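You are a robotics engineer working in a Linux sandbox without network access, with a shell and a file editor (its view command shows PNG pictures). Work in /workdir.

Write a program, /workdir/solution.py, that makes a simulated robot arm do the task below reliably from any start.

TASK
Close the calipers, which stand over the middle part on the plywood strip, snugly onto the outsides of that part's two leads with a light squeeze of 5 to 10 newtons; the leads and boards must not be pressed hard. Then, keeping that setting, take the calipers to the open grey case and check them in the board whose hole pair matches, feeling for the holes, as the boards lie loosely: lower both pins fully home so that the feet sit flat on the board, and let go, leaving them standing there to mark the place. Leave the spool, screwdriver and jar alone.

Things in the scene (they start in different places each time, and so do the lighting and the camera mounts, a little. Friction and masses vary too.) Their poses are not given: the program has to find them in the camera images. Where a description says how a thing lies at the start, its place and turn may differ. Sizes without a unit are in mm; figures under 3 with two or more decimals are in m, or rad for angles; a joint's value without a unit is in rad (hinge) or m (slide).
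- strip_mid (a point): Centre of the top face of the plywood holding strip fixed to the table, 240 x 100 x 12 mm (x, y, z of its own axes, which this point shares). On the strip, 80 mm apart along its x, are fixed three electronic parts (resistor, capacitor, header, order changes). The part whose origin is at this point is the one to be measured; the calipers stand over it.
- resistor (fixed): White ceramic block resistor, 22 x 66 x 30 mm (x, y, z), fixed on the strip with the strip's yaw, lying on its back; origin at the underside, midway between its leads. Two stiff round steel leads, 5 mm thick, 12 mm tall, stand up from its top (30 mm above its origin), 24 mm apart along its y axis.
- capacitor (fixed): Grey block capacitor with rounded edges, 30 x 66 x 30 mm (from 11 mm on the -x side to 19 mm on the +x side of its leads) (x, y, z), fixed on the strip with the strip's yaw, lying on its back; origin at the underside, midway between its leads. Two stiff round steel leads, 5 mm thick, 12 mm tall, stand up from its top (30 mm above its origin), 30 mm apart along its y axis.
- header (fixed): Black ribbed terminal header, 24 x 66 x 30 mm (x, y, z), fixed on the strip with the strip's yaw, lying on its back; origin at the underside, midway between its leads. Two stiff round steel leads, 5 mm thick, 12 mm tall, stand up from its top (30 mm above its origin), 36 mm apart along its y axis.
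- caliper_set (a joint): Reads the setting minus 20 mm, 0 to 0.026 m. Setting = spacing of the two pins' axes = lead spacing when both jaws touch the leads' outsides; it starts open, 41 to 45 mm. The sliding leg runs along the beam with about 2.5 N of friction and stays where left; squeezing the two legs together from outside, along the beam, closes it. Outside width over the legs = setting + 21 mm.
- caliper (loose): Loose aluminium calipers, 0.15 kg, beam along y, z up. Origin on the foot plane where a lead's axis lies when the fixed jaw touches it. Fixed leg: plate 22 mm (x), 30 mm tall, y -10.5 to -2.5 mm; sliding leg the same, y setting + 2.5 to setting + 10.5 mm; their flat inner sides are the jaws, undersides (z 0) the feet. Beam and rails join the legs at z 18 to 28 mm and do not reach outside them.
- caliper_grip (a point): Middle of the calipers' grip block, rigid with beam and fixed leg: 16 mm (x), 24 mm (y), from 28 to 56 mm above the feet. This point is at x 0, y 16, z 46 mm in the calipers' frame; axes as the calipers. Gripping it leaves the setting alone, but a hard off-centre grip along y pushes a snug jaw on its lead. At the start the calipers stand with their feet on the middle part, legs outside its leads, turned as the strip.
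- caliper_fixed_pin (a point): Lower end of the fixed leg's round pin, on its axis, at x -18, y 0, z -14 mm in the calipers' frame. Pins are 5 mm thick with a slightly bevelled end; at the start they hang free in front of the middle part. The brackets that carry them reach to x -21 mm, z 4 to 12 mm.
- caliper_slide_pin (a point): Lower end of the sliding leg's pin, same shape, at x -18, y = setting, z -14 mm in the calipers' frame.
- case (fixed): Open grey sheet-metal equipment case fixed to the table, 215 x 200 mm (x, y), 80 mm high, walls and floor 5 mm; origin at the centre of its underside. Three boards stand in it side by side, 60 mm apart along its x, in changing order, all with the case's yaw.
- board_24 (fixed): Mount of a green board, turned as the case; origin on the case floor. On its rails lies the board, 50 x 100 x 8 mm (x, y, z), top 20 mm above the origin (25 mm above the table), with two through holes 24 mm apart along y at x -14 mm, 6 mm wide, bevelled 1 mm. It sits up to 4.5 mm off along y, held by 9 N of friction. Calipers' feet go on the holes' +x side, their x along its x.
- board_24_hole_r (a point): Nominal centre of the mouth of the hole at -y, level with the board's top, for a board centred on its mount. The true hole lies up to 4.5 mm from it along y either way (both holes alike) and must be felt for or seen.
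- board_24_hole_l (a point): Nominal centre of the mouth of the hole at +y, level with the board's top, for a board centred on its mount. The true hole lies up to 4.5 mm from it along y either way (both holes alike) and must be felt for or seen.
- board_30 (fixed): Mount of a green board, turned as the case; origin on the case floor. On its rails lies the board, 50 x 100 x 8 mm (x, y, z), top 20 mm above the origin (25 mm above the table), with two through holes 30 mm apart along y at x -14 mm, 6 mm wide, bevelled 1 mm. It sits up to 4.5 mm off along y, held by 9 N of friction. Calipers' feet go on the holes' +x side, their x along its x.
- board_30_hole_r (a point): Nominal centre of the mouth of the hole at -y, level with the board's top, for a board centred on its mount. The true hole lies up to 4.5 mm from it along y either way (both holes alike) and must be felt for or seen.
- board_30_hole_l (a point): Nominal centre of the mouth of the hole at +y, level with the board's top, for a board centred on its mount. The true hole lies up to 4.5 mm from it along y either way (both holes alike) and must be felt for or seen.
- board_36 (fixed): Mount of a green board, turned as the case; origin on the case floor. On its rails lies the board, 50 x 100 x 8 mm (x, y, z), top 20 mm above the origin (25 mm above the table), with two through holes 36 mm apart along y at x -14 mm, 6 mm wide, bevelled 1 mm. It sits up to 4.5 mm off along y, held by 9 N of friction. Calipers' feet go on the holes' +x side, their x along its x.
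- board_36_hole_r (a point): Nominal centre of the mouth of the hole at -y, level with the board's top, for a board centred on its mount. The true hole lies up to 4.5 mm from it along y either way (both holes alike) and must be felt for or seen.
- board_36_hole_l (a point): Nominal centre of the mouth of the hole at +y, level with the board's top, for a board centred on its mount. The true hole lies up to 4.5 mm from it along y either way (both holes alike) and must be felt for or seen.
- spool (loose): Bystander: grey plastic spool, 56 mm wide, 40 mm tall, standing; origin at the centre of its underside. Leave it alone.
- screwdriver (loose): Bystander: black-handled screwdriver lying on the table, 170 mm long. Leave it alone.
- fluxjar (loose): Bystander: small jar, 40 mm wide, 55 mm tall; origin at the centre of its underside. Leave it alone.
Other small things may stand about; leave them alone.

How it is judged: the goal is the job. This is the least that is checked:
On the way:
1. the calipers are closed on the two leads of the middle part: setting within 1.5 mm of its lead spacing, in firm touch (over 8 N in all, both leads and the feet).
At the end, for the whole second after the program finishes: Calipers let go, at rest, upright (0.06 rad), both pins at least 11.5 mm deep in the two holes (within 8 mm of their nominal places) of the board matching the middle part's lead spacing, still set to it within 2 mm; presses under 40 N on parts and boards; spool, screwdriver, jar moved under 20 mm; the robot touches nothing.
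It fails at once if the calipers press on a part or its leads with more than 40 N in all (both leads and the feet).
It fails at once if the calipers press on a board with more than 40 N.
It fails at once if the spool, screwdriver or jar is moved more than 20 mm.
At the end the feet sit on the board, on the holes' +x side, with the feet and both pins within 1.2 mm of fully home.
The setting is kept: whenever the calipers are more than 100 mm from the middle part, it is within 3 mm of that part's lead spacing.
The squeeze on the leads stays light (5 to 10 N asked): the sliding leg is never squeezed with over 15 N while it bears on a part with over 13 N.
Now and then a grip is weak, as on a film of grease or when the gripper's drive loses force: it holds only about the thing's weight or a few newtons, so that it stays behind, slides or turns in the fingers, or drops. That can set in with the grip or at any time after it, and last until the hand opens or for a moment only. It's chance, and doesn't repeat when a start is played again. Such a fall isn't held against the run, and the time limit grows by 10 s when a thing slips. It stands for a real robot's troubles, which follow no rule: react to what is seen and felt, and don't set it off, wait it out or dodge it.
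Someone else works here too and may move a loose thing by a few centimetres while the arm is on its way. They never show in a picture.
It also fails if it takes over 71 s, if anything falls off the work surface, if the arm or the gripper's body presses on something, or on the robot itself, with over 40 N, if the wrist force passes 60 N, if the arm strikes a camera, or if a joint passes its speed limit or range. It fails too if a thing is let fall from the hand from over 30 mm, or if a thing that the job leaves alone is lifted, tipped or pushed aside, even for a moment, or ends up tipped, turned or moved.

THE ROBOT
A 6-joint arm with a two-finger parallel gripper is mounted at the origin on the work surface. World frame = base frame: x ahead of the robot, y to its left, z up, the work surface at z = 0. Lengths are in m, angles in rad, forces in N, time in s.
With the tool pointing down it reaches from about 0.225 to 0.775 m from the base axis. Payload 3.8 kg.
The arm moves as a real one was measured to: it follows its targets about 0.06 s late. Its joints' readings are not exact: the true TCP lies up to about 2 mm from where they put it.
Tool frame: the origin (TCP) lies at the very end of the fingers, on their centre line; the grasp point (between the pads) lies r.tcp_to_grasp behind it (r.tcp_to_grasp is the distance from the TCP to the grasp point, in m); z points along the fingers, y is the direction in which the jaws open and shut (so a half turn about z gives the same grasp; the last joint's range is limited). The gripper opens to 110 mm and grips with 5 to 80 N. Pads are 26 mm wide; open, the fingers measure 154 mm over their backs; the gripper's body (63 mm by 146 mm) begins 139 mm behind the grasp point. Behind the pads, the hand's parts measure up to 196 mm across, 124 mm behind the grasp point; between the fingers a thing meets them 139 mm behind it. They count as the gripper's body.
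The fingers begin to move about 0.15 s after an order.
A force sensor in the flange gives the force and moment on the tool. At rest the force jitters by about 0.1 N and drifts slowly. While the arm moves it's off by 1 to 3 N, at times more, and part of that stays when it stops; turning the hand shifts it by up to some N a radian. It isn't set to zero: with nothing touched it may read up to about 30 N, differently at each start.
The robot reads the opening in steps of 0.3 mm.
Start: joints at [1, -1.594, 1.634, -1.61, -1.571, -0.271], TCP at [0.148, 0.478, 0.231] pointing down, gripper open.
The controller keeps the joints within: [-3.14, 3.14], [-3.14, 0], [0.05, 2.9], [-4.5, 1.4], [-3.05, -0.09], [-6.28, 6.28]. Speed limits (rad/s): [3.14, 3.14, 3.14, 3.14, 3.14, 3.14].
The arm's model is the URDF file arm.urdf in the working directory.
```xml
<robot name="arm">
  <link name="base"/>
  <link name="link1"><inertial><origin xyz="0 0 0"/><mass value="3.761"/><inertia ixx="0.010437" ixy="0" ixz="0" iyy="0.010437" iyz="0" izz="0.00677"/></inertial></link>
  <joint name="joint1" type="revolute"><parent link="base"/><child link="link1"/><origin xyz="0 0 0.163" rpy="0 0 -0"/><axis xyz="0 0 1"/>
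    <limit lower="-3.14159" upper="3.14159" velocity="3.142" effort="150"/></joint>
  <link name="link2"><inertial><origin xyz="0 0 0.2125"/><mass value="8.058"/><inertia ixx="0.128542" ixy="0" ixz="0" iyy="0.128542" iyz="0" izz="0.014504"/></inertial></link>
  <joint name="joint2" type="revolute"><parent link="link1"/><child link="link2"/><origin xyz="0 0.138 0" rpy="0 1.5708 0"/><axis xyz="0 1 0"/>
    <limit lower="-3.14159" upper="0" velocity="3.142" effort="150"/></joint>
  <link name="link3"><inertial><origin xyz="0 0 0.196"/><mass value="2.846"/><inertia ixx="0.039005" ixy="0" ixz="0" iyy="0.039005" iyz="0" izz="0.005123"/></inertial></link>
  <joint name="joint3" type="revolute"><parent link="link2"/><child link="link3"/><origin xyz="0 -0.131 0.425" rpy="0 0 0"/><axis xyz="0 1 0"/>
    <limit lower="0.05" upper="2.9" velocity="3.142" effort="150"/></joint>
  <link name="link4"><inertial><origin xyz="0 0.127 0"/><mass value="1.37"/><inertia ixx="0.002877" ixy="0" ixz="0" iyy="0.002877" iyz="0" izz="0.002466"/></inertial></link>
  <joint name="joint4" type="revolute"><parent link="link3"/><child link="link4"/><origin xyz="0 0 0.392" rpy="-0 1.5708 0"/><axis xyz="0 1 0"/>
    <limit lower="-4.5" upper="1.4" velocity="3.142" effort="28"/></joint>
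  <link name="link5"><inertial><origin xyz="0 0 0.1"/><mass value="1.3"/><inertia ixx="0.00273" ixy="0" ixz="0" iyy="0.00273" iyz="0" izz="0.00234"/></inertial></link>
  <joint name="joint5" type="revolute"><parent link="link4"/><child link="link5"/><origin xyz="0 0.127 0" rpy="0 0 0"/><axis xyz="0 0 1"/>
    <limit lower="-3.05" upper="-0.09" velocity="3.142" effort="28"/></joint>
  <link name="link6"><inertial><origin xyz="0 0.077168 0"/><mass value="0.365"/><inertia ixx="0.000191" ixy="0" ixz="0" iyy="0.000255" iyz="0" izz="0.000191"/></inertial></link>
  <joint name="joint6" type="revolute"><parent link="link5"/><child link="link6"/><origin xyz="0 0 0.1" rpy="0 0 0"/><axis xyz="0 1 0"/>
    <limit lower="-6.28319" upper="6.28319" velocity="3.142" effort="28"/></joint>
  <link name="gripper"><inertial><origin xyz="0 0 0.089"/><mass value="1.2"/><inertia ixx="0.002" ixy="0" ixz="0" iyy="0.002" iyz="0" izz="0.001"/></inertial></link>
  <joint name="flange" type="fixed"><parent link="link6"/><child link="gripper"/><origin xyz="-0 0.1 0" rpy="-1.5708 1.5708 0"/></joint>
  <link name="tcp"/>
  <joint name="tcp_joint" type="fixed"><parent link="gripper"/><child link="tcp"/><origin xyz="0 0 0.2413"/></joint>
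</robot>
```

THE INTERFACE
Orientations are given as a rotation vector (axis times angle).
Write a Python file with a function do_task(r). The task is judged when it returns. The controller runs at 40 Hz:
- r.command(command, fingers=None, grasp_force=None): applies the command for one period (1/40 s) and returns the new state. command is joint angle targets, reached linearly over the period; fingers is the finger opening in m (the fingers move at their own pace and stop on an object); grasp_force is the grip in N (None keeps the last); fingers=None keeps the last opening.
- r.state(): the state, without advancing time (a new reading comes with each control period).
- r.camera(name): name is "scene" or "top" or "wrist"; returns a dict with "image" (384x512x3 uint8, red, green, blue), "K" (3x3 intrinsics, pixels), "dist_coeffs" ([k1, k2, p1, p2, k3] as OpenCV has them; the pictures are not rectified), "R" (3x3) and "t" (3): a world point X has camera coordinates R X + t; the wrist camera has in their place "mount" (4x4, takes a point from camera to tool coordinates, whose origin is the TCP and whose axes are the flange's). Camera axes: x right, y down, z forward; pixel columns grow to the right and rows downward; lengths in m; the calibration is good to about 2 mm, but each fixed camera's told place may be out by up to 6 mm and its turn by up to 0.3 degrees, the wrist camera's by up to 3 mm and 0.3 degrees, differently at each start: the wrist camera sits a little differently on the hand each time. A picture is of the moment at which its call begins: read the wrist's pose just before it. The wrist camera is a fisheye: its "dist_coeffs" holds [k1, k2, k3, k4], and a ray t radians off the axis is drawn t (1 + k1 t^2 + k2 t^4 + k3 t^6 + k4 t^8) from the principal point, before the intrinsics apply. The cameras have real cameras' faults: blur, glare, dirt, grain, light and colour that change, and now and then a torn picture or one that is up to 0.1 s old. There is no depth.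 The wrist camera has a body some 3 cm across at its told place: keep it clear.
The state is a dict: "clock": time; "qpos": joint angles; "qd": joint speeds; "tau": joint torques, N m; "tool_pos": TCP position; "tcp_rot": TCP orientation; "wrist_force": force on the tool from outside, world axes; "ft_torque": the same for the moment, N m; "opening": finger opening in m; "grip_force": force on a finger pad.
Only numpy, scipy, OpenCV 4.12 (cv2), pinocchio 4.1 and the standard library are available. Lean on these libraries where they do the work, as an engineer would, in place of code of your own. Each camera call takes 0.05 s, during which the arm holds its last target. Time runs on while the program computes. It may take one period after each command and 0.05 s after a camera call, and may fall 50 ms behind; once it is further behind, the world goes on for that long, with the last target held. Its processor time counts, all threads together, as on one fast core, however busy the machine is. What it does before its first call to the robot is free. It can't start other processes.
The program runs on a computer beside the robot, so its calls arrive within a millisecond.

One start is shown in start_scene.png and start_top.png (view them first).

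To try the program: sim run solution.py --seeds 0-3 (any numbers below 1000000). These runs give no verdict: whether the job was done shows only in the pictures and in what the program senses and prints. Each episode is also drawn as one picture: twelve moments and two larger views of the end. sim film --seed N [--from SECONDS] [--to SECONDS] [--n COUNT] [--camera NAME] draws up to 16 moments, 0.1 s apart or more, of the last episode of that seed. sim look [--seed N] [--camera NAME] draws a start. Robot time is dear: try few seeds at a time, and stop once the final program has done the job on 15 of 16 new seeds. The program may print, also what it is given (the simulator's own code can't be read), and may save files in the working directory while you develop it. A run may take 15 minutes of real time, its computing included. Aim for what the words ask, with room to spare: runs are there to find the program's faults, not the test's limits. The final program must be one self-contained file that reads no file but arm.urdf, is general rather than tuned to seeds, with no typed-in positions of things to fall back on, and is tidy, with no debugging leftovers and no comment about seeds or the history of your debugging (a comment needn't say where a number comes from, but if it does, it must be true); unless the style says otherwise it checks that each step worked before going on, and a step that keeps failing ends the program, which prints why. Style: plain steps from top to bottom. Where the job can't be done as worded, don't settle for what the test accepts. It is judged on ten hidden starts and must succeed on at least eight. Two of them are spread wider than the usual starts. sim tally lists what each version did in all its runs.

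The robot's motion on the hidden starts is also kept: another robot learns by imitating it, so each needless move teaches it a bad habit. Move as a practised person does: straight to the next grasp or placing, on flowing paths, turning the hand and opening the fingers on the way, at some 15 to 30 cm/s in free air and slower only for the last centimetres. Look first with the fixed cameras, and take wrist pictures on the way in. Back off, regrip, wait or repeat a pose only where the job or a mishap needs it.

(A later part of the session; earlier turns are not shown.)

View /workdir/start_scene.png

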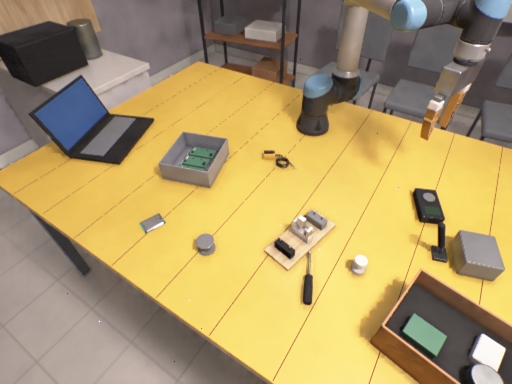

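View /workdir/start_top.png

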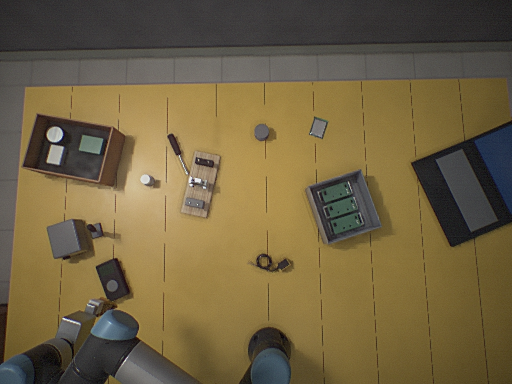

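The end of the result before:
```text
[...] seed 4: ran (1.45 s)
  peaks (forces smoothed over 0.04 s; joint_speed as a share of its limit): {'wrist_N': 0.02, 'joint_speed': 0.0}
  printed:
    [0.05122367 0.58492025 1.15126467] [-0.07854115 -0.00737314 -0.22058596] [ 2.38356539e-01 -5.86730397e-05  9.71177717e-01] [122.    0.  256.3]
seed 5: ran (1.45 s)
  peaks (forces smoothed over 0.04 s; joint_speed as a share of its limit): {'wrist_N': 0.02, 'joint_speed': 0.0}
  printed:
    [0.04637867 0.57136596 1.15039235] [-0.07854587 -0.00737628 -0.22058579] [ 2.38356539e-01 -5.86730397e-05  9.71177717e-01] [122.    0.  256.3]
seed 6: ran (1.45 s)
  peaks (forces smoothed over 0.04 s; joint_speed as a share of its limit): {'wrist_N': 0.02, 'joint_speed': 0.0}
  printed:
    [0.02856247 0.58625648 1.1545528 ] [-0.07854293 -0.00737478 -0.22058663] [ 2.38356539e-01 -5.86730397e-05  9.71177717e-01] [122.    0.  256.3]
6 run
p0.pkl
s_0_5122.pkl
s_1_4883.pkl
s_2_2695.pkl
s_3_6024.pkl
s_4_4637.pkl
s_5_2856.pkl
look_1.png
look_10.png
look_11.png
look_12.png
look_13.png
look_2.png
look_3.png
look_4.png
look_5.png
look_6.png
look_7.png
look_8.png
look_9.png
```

```bash
cd /workdir; cat > lib.py <<'E'
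import numpy as np, cv2, pinocchio as pin
from scipy.spatial.transform import Rotation as Rot
cv2.setNumThreads(1)
def rz(a):
    c,s=np.cos(a),np.sin(a); return np.array([[c,-s,0],[s,c,0],[0,0,1.]])
def project(cam,X):
    P=X@cam['R'].T+cam['t']; d=cam['dist_coeffs']; K=cam['K']
    if len(d)==4:
        rho=np.hypot(P[...,0],P[...,1])+1e-12; t=np.arctan2(rho,P[...,2]); t2=t*t
        xy=P[...,:2]*(t*(1+t2*(d[0]+t2*(d[1]+t2*(d[2]+t2*d[3]))))/rho)[...,None]
        return xy*[K[0,0],K[1,1]]+K[:2,2]
    x=P[...,0]/P[...,2];y=P[...,1]/P[...,2];r2=x*x+y*y;f=1+r2*(d[0]+r2*(d[1]+r2*d[4]))
    return np.stack([(x*f+2*d[2]*x*y+d[3]*(r2+2*x*x))*K[0,0]+K[0,2],(y*f+d[2]*(r2+2*y*y)+2*d[3]*x*y)*K[1,1]+K[1,2]],-1)
def plan_view(cam,origin,yaw,half,step,interp=cv2.INTER_LINEAR):
    xs=np.arange(-round(half[0]/step),round(half[0]/step)+1)*step; ys=np.arange(-round(half[1]/step),round(half[1]/step)+1)*step
    G=np.stack(np.meshgrid(xs,ys,[0.],indexing='ij'),-1)[:,:,0]@rz(yaw).T+origin
    uv=project(cam,G).astype(np.float32)
    return cv2.remap(cam['image'],uv,None,interp,borderMode=cv2.BORDER_REPLICATE)
def wristcam(c,s):
    T=np.eye(4);T[:3,:3]=Rot.from_rotvec(s['tcp_rot']).as_matrix();T[:3,3]=s['tool_pos']
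    M=np.linalg.inv(T@c['mount']); return dict(c,R=M[:3,:3],t=M[:3,3])
E
cat > c1.py <<'E'
from lib import *
import pickle,glob,time
def search(feat,step,rects,half,yaws):
    n=int(half/step); g=np.arange(-n,n+1)*step; X,Y=np.meshgrid(g,g,indexing='ij')
    best=(-1,)
    for a in yaws:
        u=X*np.cos(a)+Y*np.sin(a); v=-X*np.sin(a)+Y*np.cos(a)
        T=np.zeros_like(X); 
        def box(cx,hx,hy): return np.clip((hx-abs(u-cx))/step+.5,0,1)*np.clip((hy-abs(v))/step+.5,0,1)
        W=box(*rects[0][:3])
        for cx,hx,hy,val in rects[1:]: T+=val*box(cx,hx,hy)
        T=(T-(T*W).sum()/W.sum())*W
        T=T.astype(np.float32);W=W.astype(np.float32)
        num=cv2.filter2D(feat,-1,T); m=cv2.filter2D(feat,-1,W); q=cv2.filter2D(feat*feat,-1,W)
        sc=num/np.sqrt((np.maximum(q-m*m/W.sum(),0)+W.sum()*.02**2)*(T*T).sum())
        i,j=np.unravel_index(sc.argmax(),sc.shape)
        if sc[i,j]>best[0]: best=(sc[i,j],i,j,a)
    return best
out=[]
for f in ['d/p0.pkl']+sorted(glob.glob('d/s_*')):
    D=pickle.load(open(f,'rb')); c=D['top']; row=[]
    for name,z in (('strip',.02),('case',.025)):
        t=time.process_time()
        o=np.array([.5,0,z]); st=.004
        I=plan_view(c,o,0,(.4,.64),st).astype(np.float32)+8
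        R,G,B=I[...,0],I[...,1],I[...,2]
        if name=='case':
            ft=np.clip((G-np.maximum(R,B))/G,0,.4); rects=[(0,.105,.08,0)]+[(x,.025,.05,1) for x in (-.06,0,.06)]
        else:
            ft=np.clip(B/np.maximum(R,G),0,.9); rects=[(0,.14,.07,0),(0,.12,.05,1)]+[(x,.013,.033,.7) for x in (-.08,0,.08)]
        b=search(ft,st,rects,.16,np.radians(np.arange(-90,90,6)))
        p=o+[b[1]*st-.4,b[2]*st-.64,0]
        print(f,name,round(b[0],2),p,np.degrees(b[3]),time.process_time()-t)
        row.append(plan_view(c,p,b[3],(.14,.12),.001,cv2.INTER_CUBIC))
        row.append(plan_view(D['scene'],p,b[3],(.14,.12),.001,cv2.INTER_CUBIC))
    out.append(np.vstack(row))
cv2.imwrite('z.png',np.hstack(out)[...,::-1])
E
python3 c1.py
```

View /workdir/z.png

```text
d/p0.pkl strip 0.94 [0.436 0.208 0.02 ] -18.0 1.021680275
d/p0.pkl case 0.88 [ 0.592 -0.252  0.025] 12.000000000000002 0.73743296
d/s_0_5122.pkl strip 0.94 [0.508 0.284 0.02 ] -18.0 0.7392707769999998
d/s_0_5122.pkl case 0.82 [ 0.516 -0.132  0.025] 24.000000000000004 0.7347399490000002
d/s_1_4883.pkl strip 0.87 [0.54  0.196 0.02 ] 0.0 0.7650554529999996
d/s_1_4883.pkl case 0.86 [ 0.632 -0.184  0.025] 12.000000000000002 0.7385226489999992
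d/s_2_2695.pkl strip 0.91 [0.528 0.188 0.02 ] -18.0 0.8096673750000001
d/s_2_2695.pkl case 0.74 [ 0.628 -0.152  0.025] 24.000000000000004 0.8034207330000003
d/s_3_6024.pkl strip 0.95 [0.504 0.208 0.02 ] 18.0 0.7855465480000001
d/s_3_6024.pkl case 0.84 [ 0.596 -0.092  0.025] 24.000000000000004 0.7431361770000002
d/s_4_4637.pkl strip 0.89 [0.584 0.284 0.02 ] -6.000000000000001 0.7477942469999999
d/s_4_4637.pkl case 0.77 [ 0.492 -0.2    0.025] 0.0 0.7436855540000007
d/s_5_2856.pkl strip 0.91 [0.528 0.28  0.02 ] -6.000000000000001 0.7452402439999997
d/s_5_2856.pkl case 0.68 [ 0.548 -0.172  0.025] -12.000000000000002 0.7632353839999997
```

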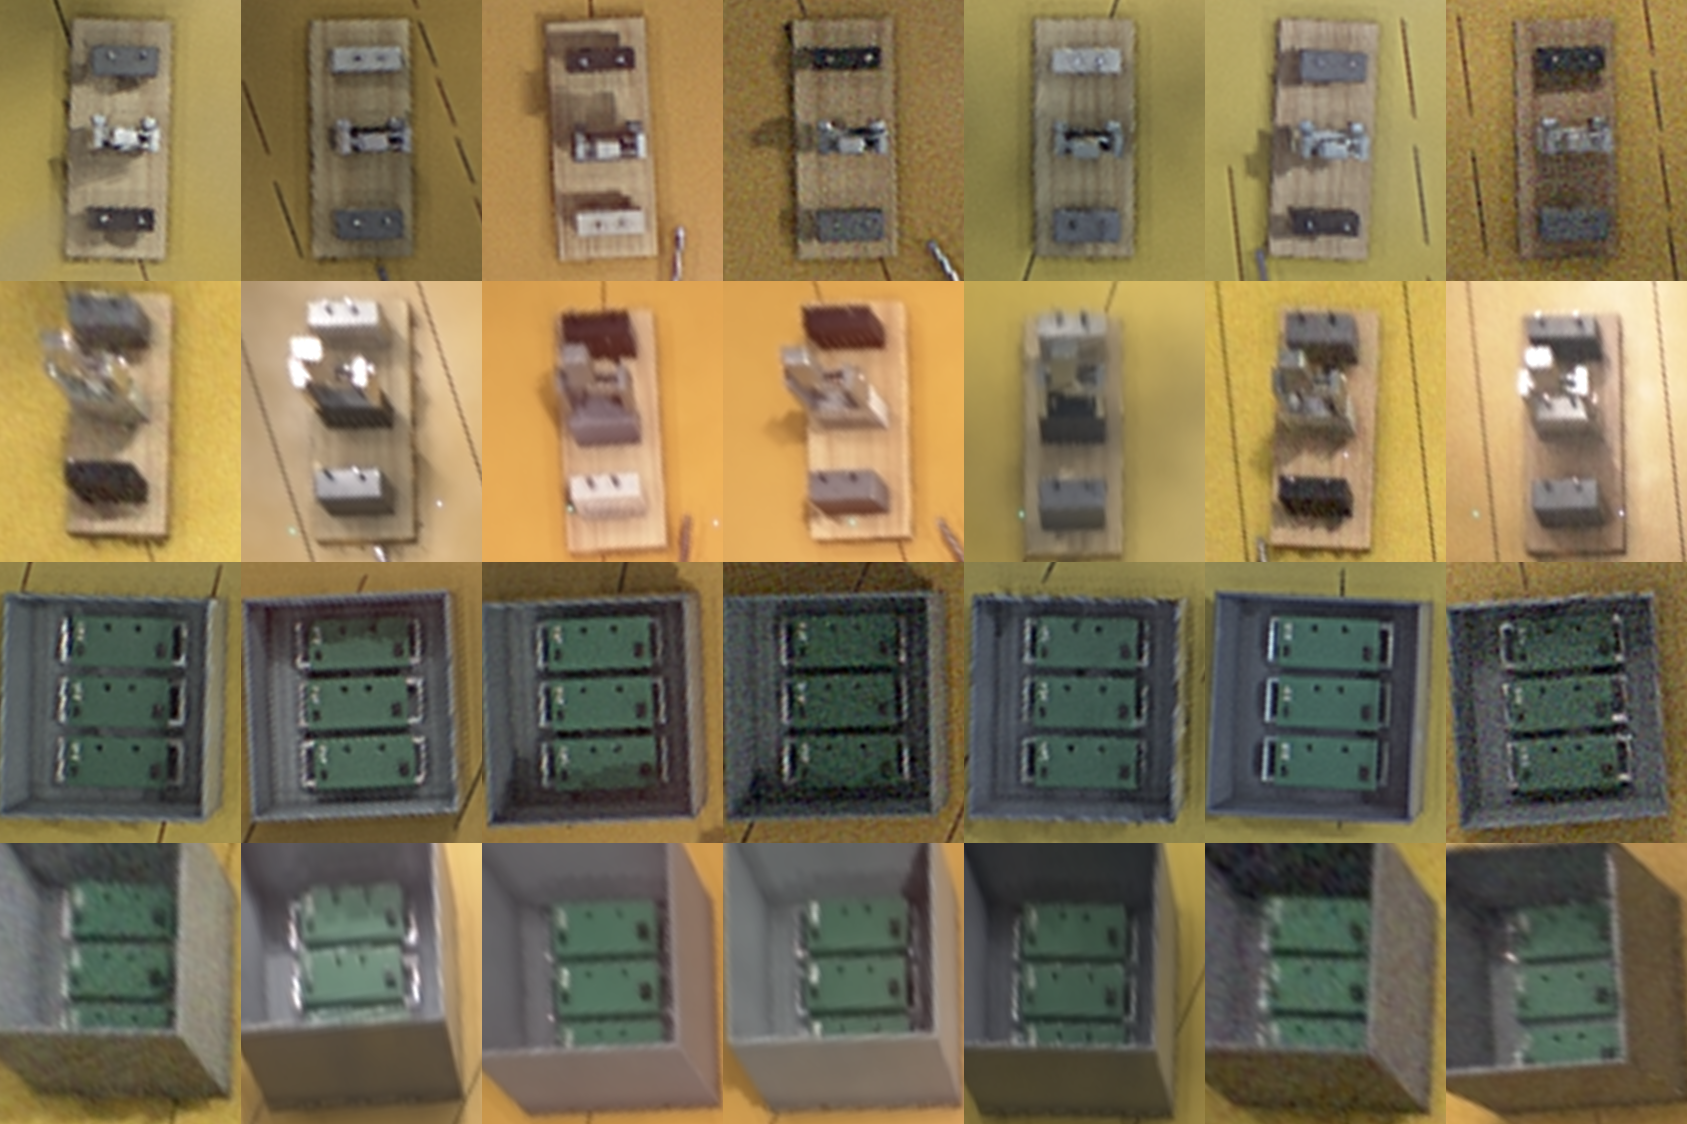

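```bash
cd /workdir; cat > mv.py <<'E'
M=pin.buildModelFromUrdf('arm.urdf');MD=M.createData();TCP=M.getFrameId('tcp')
def down(yaw): return rz(yaw)@np.diag([1,-1,-1.])
def ik(q,p,R):
    q=q.copy()
    for _ in range(20):
        pin.framesForwardKinematics(M,MD,q);T=MD.oMf[TCP]
        e=np.r_[p-T.translation,pin.log3(R@T.rotation.T)]
        if np.abs(e).max()<1e-6:break
        q+=np.linalg.solve(pin.computeFrameJacobian(M,MD,q,TCP,pin.LOCAL_WORLD_ALIGNED),e)
    return q
class A:
    def __init__(a,r):
        a.r=r;a.s=r.state();a.q=a.s['qpos'].copy();a.p=a.s['tool_pos'].copy();R=Rot.from_rotvec(a.s['tcp_rot']).as_matrix();a.yaw=np.arctan2(R[1,0],R[0,0]);a.log=[];a.pics=[]
    def step(a,p,yaw=None,**k):
        a.p=np.array(p,float);a.yaw=a.yaw if yaw is None else yaw
        a.q=ik(a.q,a.p,down(a.yaw));a.s=a.r.command(a.q,**k);a.log.append(dict(a.s,cmd=a.p.copy(),yaw=a.yaw));return a.s
    def go(a,p,yaw,T,**k):
        p0,y0=a.p,a.yaw;n=int(T*40)
        for i in range(1,n+1):
            u=i/n;u=u**3*(10-15*u+6*u*u);a.step(p0+u*(np.array(p)-p0),y0+u*(yaw-y0),**k)
    def wait(a,T,**k):
        for i in range(int(T*40)):a.step(a.p,**k)
    def pic(a,tag):
        s=a.r.state();c=a.r.camera('wrist');a.pics.append((tag,wristcam(c,s),s))
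E
cat lib.py mv.py > p1.py; cat >> p1.py <<'E'
import pickle
def do_task(r):
    a=A(r); S=np.array([.434,.206,0]);ys=np.radians(-16.5);C=np.array([.592,-.252,0]);yc=np.radians(12)
    a.go(S+[0,0,.2],ys,2.2);a.wait(.2);a.pic('s200')
    for z in (.15,.11):
        a.go(S+[0,0,z],ys,.6);a.wait(.2);a.pic('s')
    a.go(S+[0,0,.075],ys,.6);a.wait(.2);a.pic('s')
    a.go(S+[0,0,.05],ys,.6);a.wait(.2);a.pic('s')
    a.go(S+[0,0,.15],ys,.8)
    a.go(C+[0,0,.15],yc,2.2,fingers=.024);a.wait(.2);a.pic('c')
    a.go(C+[0,0,.11],yc,.6);a.wait(.2);a.pic('c')
    a.go(C+[0,0,.075],yc,.6);a.wait(.2);a.pic('c')
    pickle.dump((a.pics,a.log),open('d/p1.pkl','wb'))
E
sim run p1.py --seeds 0
python3 -c "
import cv2,numpy as np,pickle
P,L=pickle.load(open('d/p1.pkl','rb'))
I=[cv2.resize(c['image'][130:270,180:340],None,fx=3,fy=3,interpolation=cv2.INTER_CUBIC) for t,c,s in P]
cv2.imwrite('z.png',np.vstack([np.hstack(I[:4]),np.hstack(I[4:])])[...,::-1])
"
```

View /workdir/z.png

```text
seed 0: ran (12.1 s)
  peaks (forces smoothed over 0.04 s; joint_speed as a share of its limit): {'wrist_N': 1.38, 'joint_speed': 0.67}
seed 0 drawn, picture: /workdir/pics/film_8_0.png
1 run
```

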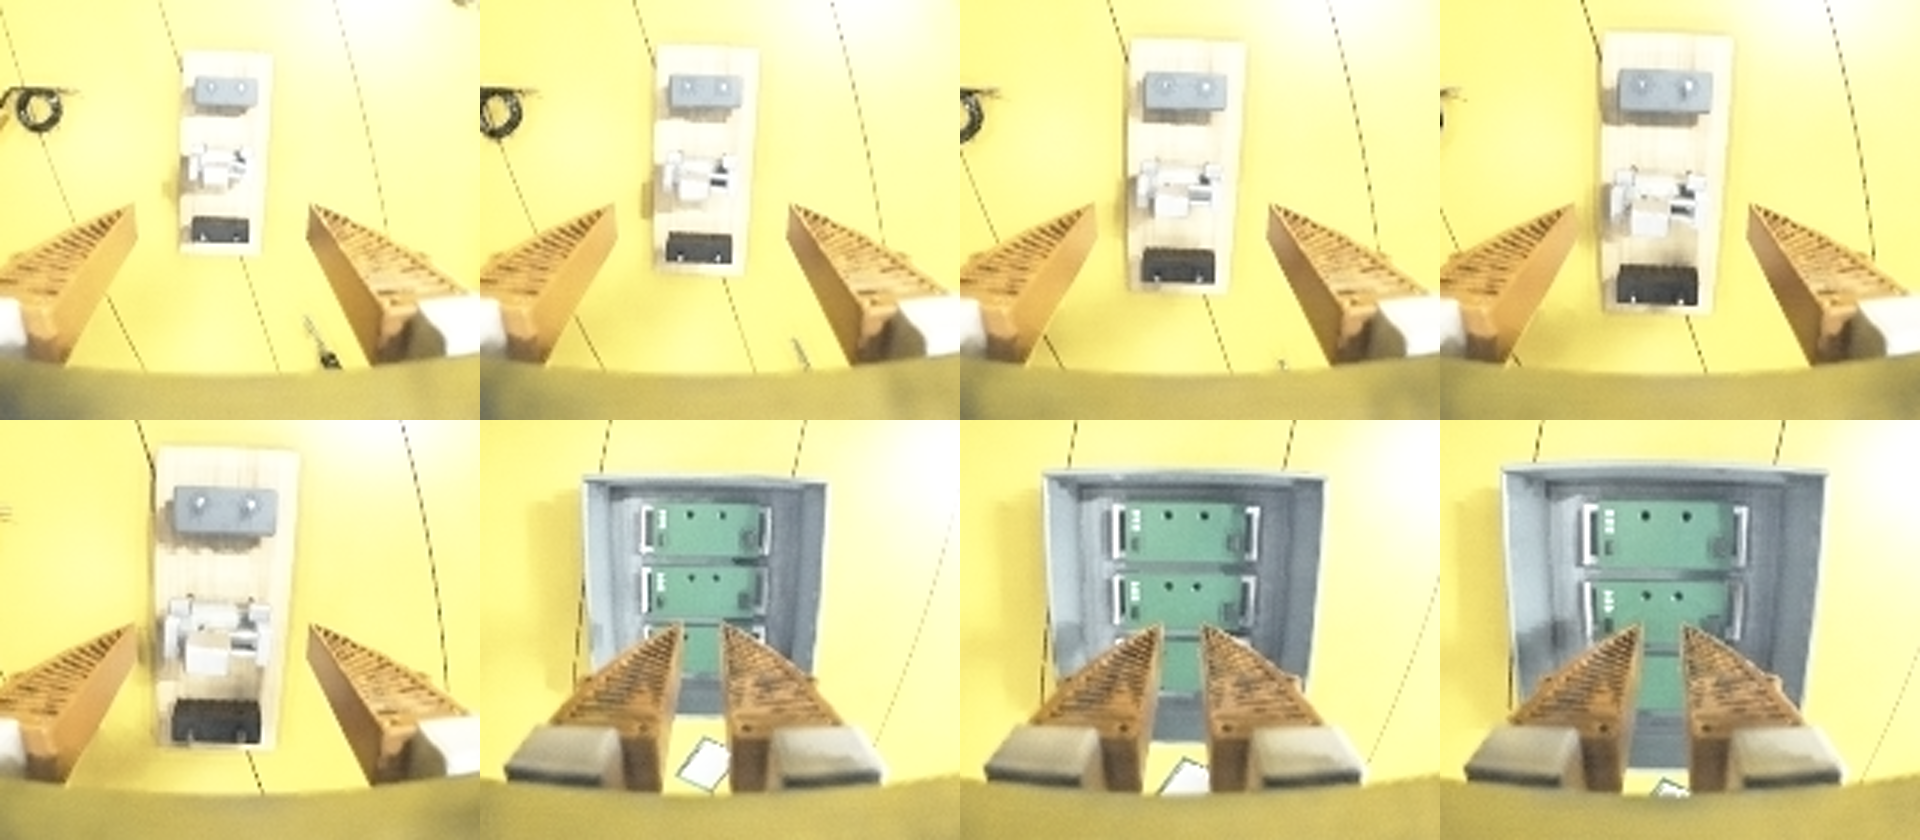

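View /workdir/pics/film_8_0.png

```bash
cd /workdir; cat > v.py <<'E'
from lib import *
import pickle
P,L=pickle.load(open('d/p1.pkl','rb'))
def box(x0,x1,y0,y1,z0,z1):
    V=np.array([[x,y,z] for x in (x0,x1) for y in (y0,y1) for z in (z0,z1)])/1e3
    return [(V[i],V[j]) for i in range(8) for j in range(i) if bin(i^j).count('1')==1]
c=P[4][1]; k=14
crop=lambda: cv2.resize(c['image'][175:235,225:285],None,fx=k,fy=k,interpolation=cv2.INTER_CUBIC)
a=(255*(crop()/255.)**2.5).astype(np.uint8);b=a.copy()
s=43
for bx in [(-11,11,-10.5,-2.5,0,30),(-11,11,s+2.5,s+10.5,0,30),(-8,8,4,28,28,56),(-21,-11,-3,3,4,12),(-21,-11,s-3,s+3,4,12)]:
  for e in box(*bx):
    uv=project(c,(np.array(e)+[0,-.021,0])@rz(np.radians(-17.5)).T+[.434,.206,.042]); uv=((uv-[225,175]+.5)*k).astype(int)
    cv2.line(b,tuple(uv[0].tolist()),tuple(uv[1].tolist()),(255,0,0),1)
cv2.imwrite('z.png',np.hstack([a,b])[...,::-1])
E
python3 v.py
```

View /workdir/z.png

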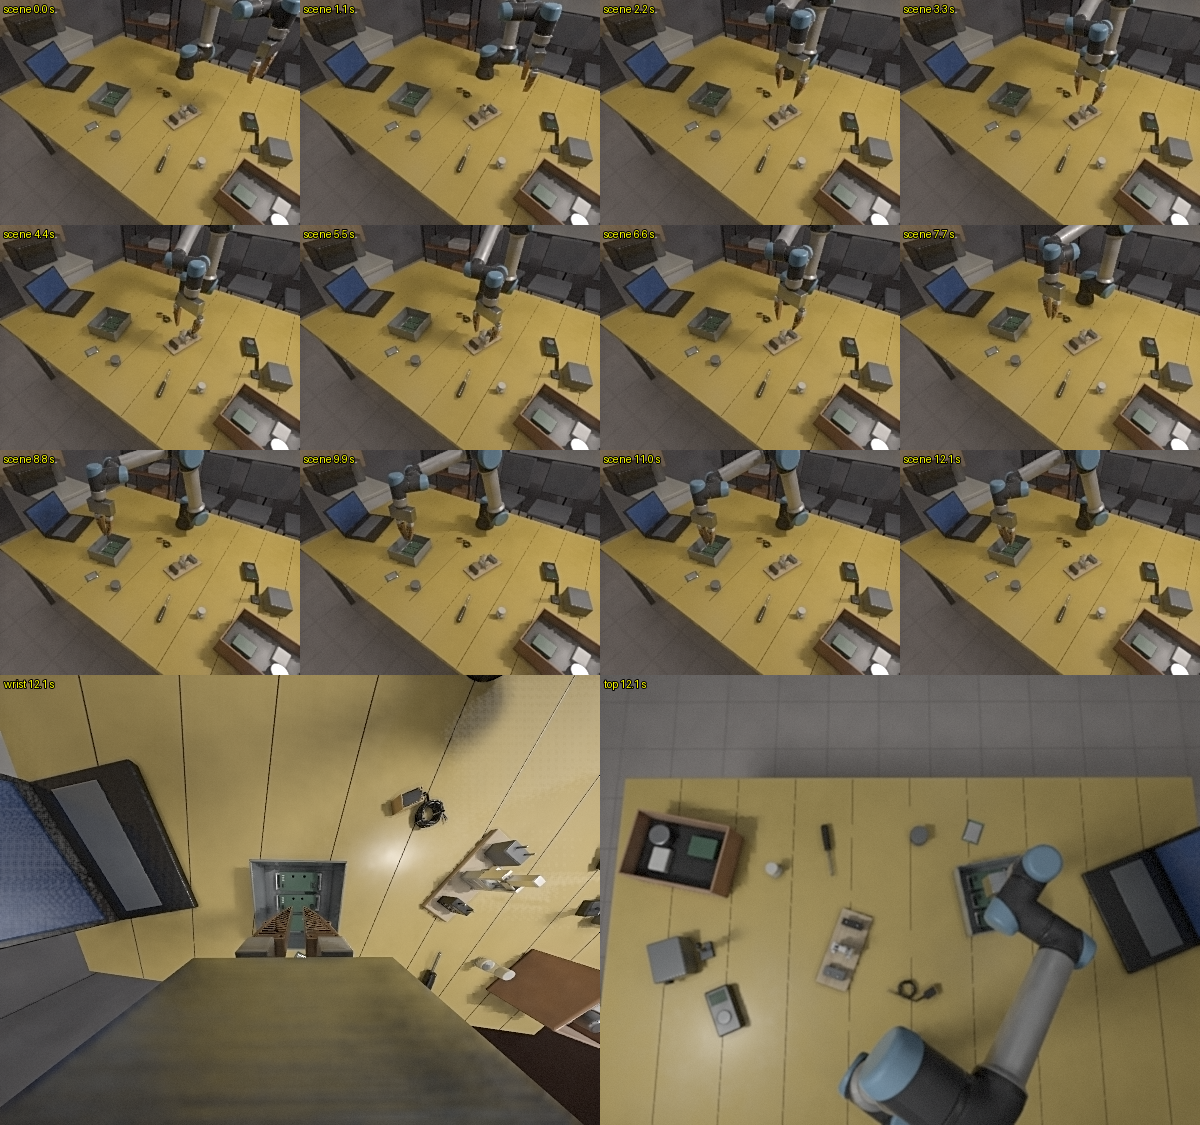

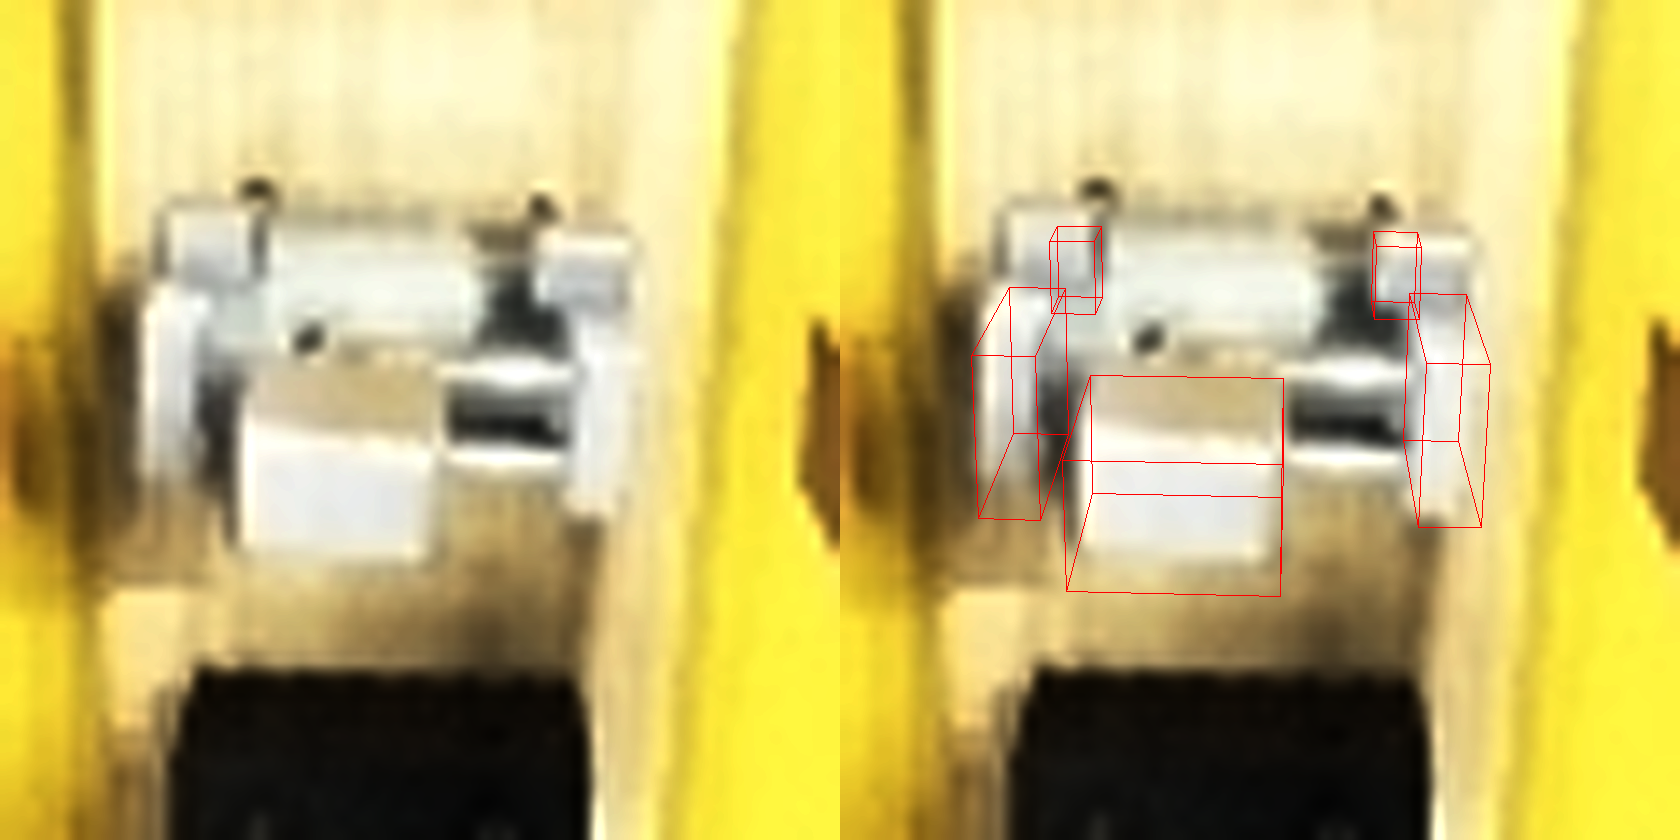

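```bash
cd /workdir; cat lib.py mv.py > p2.py; cat >> p2.py <<'E'
import pickle
def do_task(r):
    a=A(r); S=np.array([.431,.207,0]);ys=np.radians(-17.5);C=np.array([.592,-.252,0]);yc=np.radians(12)
    ey=rz(ys)[:,1]
    try:
        a.go(S+[0,0,.12],ys,2.3,fingers=.09)
        a.go(S+[0,0,.048],ys,.8);a.wait(.3);a.pic('s')
        f0=np.mean([l['wrist_force'] for l in a.log[-6:]],0)
        for i in range(110):
            f=(a.s['wrist_force']-f0)@ey
            v=np.clip(np.sign(f)*max(abs(f)-.7,0)*.002,-.01,.01)
            a.step(a.p+ey*v/40,fingers=.03,grasp_force=5 if i<70 else 8)
            if i%2==0:print(i,np.round((a.s['wrist_force']-f0)@rz(ys),1),round(a.s['opening']*1e3,1),round(a.s['grip_force'],1),round((a.p-S)@ey*1e3,2),round((a.s['tool_pos']-S)@ey*1e3,2))
        a.pic('sq')
        w=a.s['opening'];sp=min((.024,.03,.036),key=lambda x:abs(x+.021-w))
        a.wait(.35,fingers=w+.01)
        a.go(a.p+ey*(.016-sp/2)+[0,0,.028],ys,.6);a.wait(.2)
        f0=np.mean([l['wrist_force'] for l in a.log[-4:]],0)
        for i in range(60):
            f=(a.s['wrist_force']-f0)@ey
            v=np.clip(np.sign(f)*max(abs(f)-.7,0)*.002,-.01,.01)
            a.step(a.p+ey*v/40,fingers=.0,grasp_force=8 if i<40 else 40)
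            if i%2==0:print(i,np.round((a.s['wrist_force']-f0)@rz(ys),1),round(a.s['opening']*1e3,1),round(a.s['grip_force'],1),round((a.p-S)@ey*1e3,2))
        a.pic('g')
        a.go(a.p+[0,0,.07],ys,.9);a.wait(.1);a.pic('up')
        z=a.p[2]
        a.go((S+C)/2+[0,0,z],0,1.3);a.wait(.1);a.pic('mid')
        a.go(C+rz(yc)@[.004,.004,z],yc,1.3);a.wait(.1);a.pic('c')
        a.go(a.p-[0,0,.035],yc,.6);a.wait(.1);a.pic('c')
        a.go(a.p-[0,0,.022],yc,1.2);a.wait(.2);a.pic('c')
    finally:
        pickle.dump((a.pics,a.log),open('d/p2.pkl','wb'))
E
sim run p2.py --seeds 0
python3 -c "
import cv2,numpy as np,pickle
P,L=pickle.load(open('d/p2.pkl','rb'))
I=[cv2.resize(c['image'][165:235,215:295],None,fx=6,fy=6,interpolation=cv2.INTER_CUBIC) for t,c,s in P]
cv2.imwrite('z.png',np.vstack([np.hstack(I[:4]),np.hstack(I[4:])])[...,::-1])
for l in L[::6]: print(round(l['clock'],2),np.round(l['wrist_force']-L[0]['wrist_force'],1),np.round((l['tool_pos']-l['cmd'])*1e3,1))
"
```

View /workdir/z.png

```text
seed 0: ran (16.4 s)
  peaks (forces smoothed over 0.04 s; joint_speed as a share of its limit): {'wrist_N': 4.17, 'joint_speed': 0.63}
  printed:
    0 [ 0.1 -0.   0.1] 90.0 0.0 0.0 -0.0
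    2 [ 0.2  0.  -0.2] 90.0 0.0 0.0 0.0
    4 [-0.1 -0.  -0.1] 90.0 0.0 0.0 -0.0
    6 [-0.   0.1  0.1] 87.0 0.0 0.0 -0.0
    8 [-0.1  0.3 -0.1] 73.1 0.0 0.0 -0.0
    10 [-1.3 -0.6 -0.4] 54.8 4.2 -0.25 -0.02
    12 [-0.2 -3.7  1.7] 45.3 4.9 -0.25 -0.52
    14 [-0.7 -4.1  1.6] 45.0 5.0 -0.57 -0.71
    16 [-0.6 -3.2  1.4] 44.4 5.0 -0.9 -0.96
    18 [-0.7 -1.3  0.6] 44.4 5.0 -1.11 -1.09
    20 [-0.3 -0.5  0.3] 44.4 5.0 -1.14 -1.15
    22 [-0.5 -0.2  0. ] 44.4 5.0 -1.14 -1.17
    24 [-0.6 -0.2  0.1] 44.4 5.0 -1.14 -1.17
    26 [-0.5 -0.3  0.2] 44.4 5.0 -1.14 -1.16
    28 [-0.6 -0.2  0.2] 44.4 5.0 -1.14 -1.17
    30 [-0.4 -0.4  0.2] 44.4 5.0 -1.14 -1.16
    32 [-0.4 -0.2  0.3] 44.4 5.0 -1.14 -1.16
    34 [-0.5 -0.3 -0.1] 44.4 5.0 -1.14 -1.16
    36 [-0.3 -0.2  0.3] 44.4 5.0 -1.14 -1.17
    38 [-0.5 -0.2  0.3] 44.4 5.0 -1.14 -1.16
    40 [-0.5  0.1  0.1] 44.4 5.0 -1.14 -1.16
    42 [-0.6  0.   0.2] 44.4 5.0 -1.14 -1.16
    44 [-0.5 -0.2  0.1] 44.4 5.0 -1.14 -1.16
    46 [-0.6 -0.4  0.1] 44.4 5.0 -1.14 -1.17
    48 [-0.6 -0.1 -0.1] 44.4 5.0 -1.14 -1.16
    50 [-0.3 -0.1  0.1] 44.4 5.0 -1.14 -1.16
    52 [-0.5 -0.4  0.2] 44.4 5.0 -1.14 -1.17
    54 [-0.7 -0.2  0.1] 44.4 5.0 -1.14 -1.16
    56 [-0.5 -0.3  0.1] 44.4 5.0 -1.14 -1.16
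    58 [-0.5 -0.4  0. ] 44.4 5.0 -1.14 -1.16
    60 [-0.4 -0.3 -0.1] 44.4 5.0 -1.14 -1.16
    62 [-0.6 -0.2  0.1] 44.4 5.0 -1.14 -1.16
    64 [-0.4 -0.3  0.1] 44.4 5.0 -1.14 -1.17
    66 [-0.8 -0.4  0.1] 44.4 5.0 -1.14 -1.16
    68 [-0.6 -0.3  0.2] 44.4 5.0 -1.14 -1.16
    70 [-0.5 -0.2  0.2] 44.1 8.1 -1.14 -1.17
    72 [-0.6 -0.4  0.3] 44.1 8.1 -1.14 -1.17
    74 [-0.4 -0.3  0.3] 44.1 8.1 -1.14 -1.17
    76 [-0.5 -0.2  0.2] 44.1 8.1 -1.14 -1.17
    78 [-0.5 -0.4  0.2] 44.1 8.1 -1.14 -1.17
    80 [-0.6 -0.4  0.3] 44.1 8.1 -1.14 -1.16
    82 [-0.5 -0.5  0.1] 44.1 8.1 -1.14 -1.17
    84 [-0.4 -0.2 -0.1] 44.1 8.1 -1.14 -1.17
    86 [-0.6 -0.1  0.4] 44.1 8.1 -1.14 -1.17
    88 [-0.3 -0.2  0.3] 44.1 8.1 -1.14 -1.17
    90 [-0.5 -0.4  0.4] 44.1 8.1 -1.14 -1.17
    92 [-0.4 -0.3  0.6] 44.1 8.1 -1.14 -1.17
    94 [-0.5 -0.4  0.1] 44.1 8.1 -1.14 -1.17
    96 [-0.5 -0.5  0.3] 44.1 8.1 -1.14 -1.16
    98 [-0.4 -0.2  0.3] 44.1 8.1 -1.14 -1.18
    100 [-0.6 -0.2  0.4] 44.1 8.1 -1.14 -1.16
    102 [-0.4 -0.2  0.3] 44.1 8.1 -1.14 -1.18
    104 [-0.5 -0.5  0.4] 44.1 8.1 -1.14 -1.18
    106 [-0.5 -0.3  0.3] 44.1 8.1 -1.14 -1.17
    108 [-0.5 -0.3  0.2] 44.1 8.1 -1.14 -1.17
    0 [-0.2 -0.2 -0.4] 54.2 0.0 2.86
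    2 [-0.  -0.1 -0.3] 54.2 0.0 2.86
    4 [-0.1 -0.2 -0.2] 54.2 0.0 2.86
    6 [-0.2 -0.1 -0.1] 51.2 0.0 2.86
    8 [-0.2 -0.1 -0.4] 37.0 0.0 2.86
    10 [-0.3  0.4  0.2] 22.8 7.6 2.86
    12 [-0.4  0.1 -0. ] 22.8 8.0 2.86
    14 [-0.2  0.3 -0.1] 22.8 8.0 2.86
    16 [-0.3  0.3 -0.2] 22.8 8.0 2.86
    18 [-0.2  0.5 -0.4] 22.8 8.0 2.86
    20 [-0.2  0.3  0. ] 22.8 8.0 2.86
    22 [-0.3  0.2 -0.2] 22.8 8.0 2.86
    24 [-0.1  0.1 -0. ] 22.8 8.0 2.86
    26 [-0.   0.6 -0.1] 22.8 8.0 2.86
    28 [-0.3  0.3 -0.2] 22.8 8.0 2.86
    30 [-0.1  0.5 -0.1] 22.8 8.0 2.86
    32 [-0.   0.2  0. ] 22.8 8.0 2.86
    34 [-0.1  0.5 -0.3] 22.8 8.0 2.86
    36 [-0.1  0.  -0.2] 22.8 8.0 2.86
    38 [-0.1  0.4 -0.6] 22.8 8.0 2.86
    40 [ 0.1  0.3 -0.3] 21.6 40.0 2.86
    42 [-0.1  0.3  0. ] 21.6 40.0 2.86
    44 [-0.3  0.2 -0.1] 21.6 40.0 2.86
    46 [-0.1  0.1 -0.2] 21.6 40.0 2.86
    48 [ 0.   0.2 -0.2] 21.6 40.0 2.86
    50 [-0.2  0.2 -0.3] 21.6 40.0 2.86
    52 [-0.   0.4 -0.2] 21.6 40.0 2.86
    54 [ 0.2  0.3 -0.2] 21.6 40.0 2.86
    56 [-0.2  0.2 -0.1] 21.6 40.0 2.86
    58 [-0.   0.  -0.4] 21.6 40.0 2.86
seed 0 drawn, picture: /workdir/pics/film_9_0.png
1 run
0.03 [0. 0. 0.] [-0.  0.  0.]
0.17 [-0.6  0.7  0.3] [-0.7  0.7  0.3]
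0.33 [-1.1  0.5  0.4] [-2.5  2.4  0.9]
0.47 [-0.9  0.7 -0.6] [-4.8  4.7  1.9]
0.62 [-2.8  1.1 -0.2] [-7.3  7.   2.9]
0.78 [-4.3  1.1  0.6] [-9.5  9.1  3.8]
0.93 [-4.2  0.2 -0.9] [-11.2  10.8   4.4]
1.07 [-5.8  0.7  0.1] [-12.1  11.7   4.8]
1.23 [-6.4 -1.3 -0.1] [-12.3  11.9   4.9]
1.38 [-7.7 -1.4 -1.3] [-11.7  11.2   4.6]
1.52 [-9.  -3.1  0.2] [-10.2   9.8   4. ]
1.68 [-9.3 -5.1 -0.2] [-8.2  7.9  3.2]
1.82 [-9.  -5.4  0. ] [-5.8  5.5  2.2]
1.98 [-9.2 -6.5 -0.3] [-3.4  3.2  1.3]
2.12 [-10.1  -6.3  -0.8] [-1.3  1.2  0.5]
2.27 [-10.3  -5.8  -0.2] [-0.1  0.1 -0. ]
2.42 [-10.3  -5.9   0.4] [0.1 0.  1.6]
2.58 [-9.8 -6.6  1.3] [0.3 0.1 6.6]
2.73 [-9.6 -6.  -0.8] [0.2 0.  9.2]
2.88 [-9.4 -6.5 -1. ] [-0.1 -0.   6.8]
3.02 [-9.6 -6.7 -0.8] [-0.3 -0.1  1.8]
3.17 [-9.5 -6.4 -0.5] [-0.1 -0.  -0.1]
3.33 [-9.4 -6.5 -0.1] [-0.  0. -0.]
3.52 [-9.3 -6.5 -0.3] [0. 0. 0.]
3.67 [-9.4 -6.2 -0.2] [-0. -0. -0.]
3.83 [-11.4 -10.1   1.5] [-0.  -0.1 -0.1]
3.98 [-9.9 -6.8  0.2] [-0. -0. -0.]
4.12 [-10.1  -6.5   0.1] [-0. -0. -0.]
4.28 [-9.9 -6.5  0.2] [-0. -0. -0.]
4.42 [-10.   -6.5   0.2] [-0. -0. -0.]
4.58 [-10.   -6.5   0. ] [-0. -0. -0.]
4.72 [-9.8 -6.5 -0. ] [-0. -0. -0.]
4.88 [-10.   -6.6   0. ] [-0. -0. -0.]
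5.03 [-10.1  -6.4  -0. ] [-0. -0. -0.]
5.17 [-10.1  -6.6   0.1] [-0. -0. -0.]
5.33 [-9.9 -6.6  0.2] [-0. -0. -0.]
5.47 [-10.1  -6.6   0.2] [-0. -0. -0.]
5.62 [-10.1  -6.4   0.3] [-0. -0. -0.]
5.78 [-10.   -6.6   0.5] [-0. -0. -0.]
5.92 [-9.9 -6.5  0.2] [-0. -0. -0.]
6.08 [-10.1  -6.7   0.3] [-0. -0. -0.]
6.28 [-10.   -6.6   0.3] [-0. -0. -0.]
6.42 [-9.9 -6.4 -0.4] [-0. -0. -0.]
6.58 [-9.8 -6.4 -0.2] [-0.  0.  0.]
6.72 [-9.4 -6.4 -0.5] [-0.2 -0.2 -1.4]
6.88 [-9.8 -6.3 -0.5] [-0.4 -0.6 -4.5]
7.03 [-9.6 -6.8 -0.5] [-0.1 -0.5 -3.8]
7.17 [-9.9 -5.8  0.2] [ 0.2 -0.  -0.5]
7.33 [-9.3 -6.1 -0.5] [0.  0.  0.1]
7.47 [-9.4 -6.2 -0.8] [0. 0. 0.]
7.62 [-9.6 -6.2 -0.9] [0. 0. 0.]
7.78 [-9.4 -5.8 -0.6] [-0.   0.1 -0. ]
7.92 [-9.5 -5.8 -0.5] [0. 0. 0.]
8.07 [-9.2 -5.6 -0.6] [0. 0. 0.]
8.22 [-9.3 -6.  -0.5] [0.  0.1 0. ]
8.38 [-9.3 -5.7 -1.1] [0.  0.1 0. ]
8.53 [-9.6 -5.9 -0.6] [0. 0. 0.]
8.68 [-9.5 -5.9 -0.8] [0. 0. 0.]
8.82 [-9.4 -5.9 -0.6] [0. 0. 0.]
9.03 [-9.1 -5.9 -1.8] [-0.   0.  -0.3]
9.18 [-9.4 -5.4 -3.1] [-0.3  0.  -3.8]
9.32 [-9.5 -6.1 -2.6] [-0.3 -0.  -7.2]
9.47 [-9.3 -6.8 -1.6] [-0.1 -0.  -7.8]
9.62 [-8.9 -6.1 -0.8] [ 0.   0.  -5.2]
9.78 [-9.9 -6.6 -1. ] [ 0.1  0.  -1.3]
9.93 [-9.3 -6.4 -1.6] [-0.  0. -0.]
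10.12 [-9.7 -5.3 -1.8] [-0.5  1.3 -0.1]
10.28 [-10.6  -5.6  -1.7] [-2.4  6.8 -0.1]
10.43 [-9.9 -5.  -1.4] [-4.5 13.  -0.1]
10.57 [-10.5  -6.6  -1.1] [-5.9 17.2 -0.1]
10.72 [-9.4 -8.  -1.5] [-6.1 17.9 -0.1]
10.88 [-10.1  -9.2  -1.9] [-5.1 14.9 -0.1]
11.03 [ -9.4 -10.2  -1.2] [-3.2  9.2 -0.2]
11.18 [-10.3  -9.7  -2. ] [-1.2  3.1 -0.2]
11.32 [-10.4  -8.9  -1.9] [-0.1 -0.1 -0.2]
11.53 [-10.4  -8.5  -2. ] [-0.2  0.4 -0.1]
11.68 [-10.5  -8.3  -1.6] [-1.8  4.6 -0.1]
11.82 [-11.   -7.8  -1.3] [-4.  10.8 -0. ]
11.97 [-10.   -9.1  -1.9] [-5.8 15.7  0. ]
12.12 [-9.2 -9.8 -1.9] [-6.5 17.6 -0. ]
12.28 [-9.8 -9.4 -1.7] [-5.9 15.8 -0.1]
12.43 [ -9.3 -10.5  -1.9] [-4.2 10.9 -0.2]
12.57 [ -9.  -10.8  -1.5] [-2.   4.8 -0.3]
12.72 [ -9.3 -10.7  -1.6] [-0.3  0.4 -0.3]
12.93 [ -9.4 -10.   -1.6] [-0.1  0.  -0.2]
13.07 [ -8.9 -10.1  -0.7] [ 0. -0.  3.]
13.22 [ -9.7 -11.   -1.1] [ 0.1 -0.   5.9]
13.38 [ -9.3 -10.   -2.6] [-0.2  0.1  3.2]
13.53 [ -9.7 -10.3  -1.7] [-0.2  0.2 -0.3]
13.72 [-10.  -10.6  -1.4] [-0.1  0.1 -0.1]
13.88 [ -9.8 -10.2  -1. ] [-0.1  0.   0.4]
14.03 [ -9.8 -10.4  -1.4] [-0.   0.   1.1]
14.18 [ -9.7 -10.2  -1.1] [-0.1  0.   1.6]
14.32 [ -9.4 -10.4  -1.7] [-0.1  0.1  1.7]
14.47 [ -9.4 -10.7  -1.4] [-0.1  0.1  1.3]
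14.62 [ -9.6 -10.9  -2. ] [-0.1  0.1  0.6]
14.78 [ -9.3 -10.4  -1.8] [-0.1  0.1 -0. ]
14.93 [ -9.2 -10.6  -1.8] [-0.1  0.1 -0.2]
```

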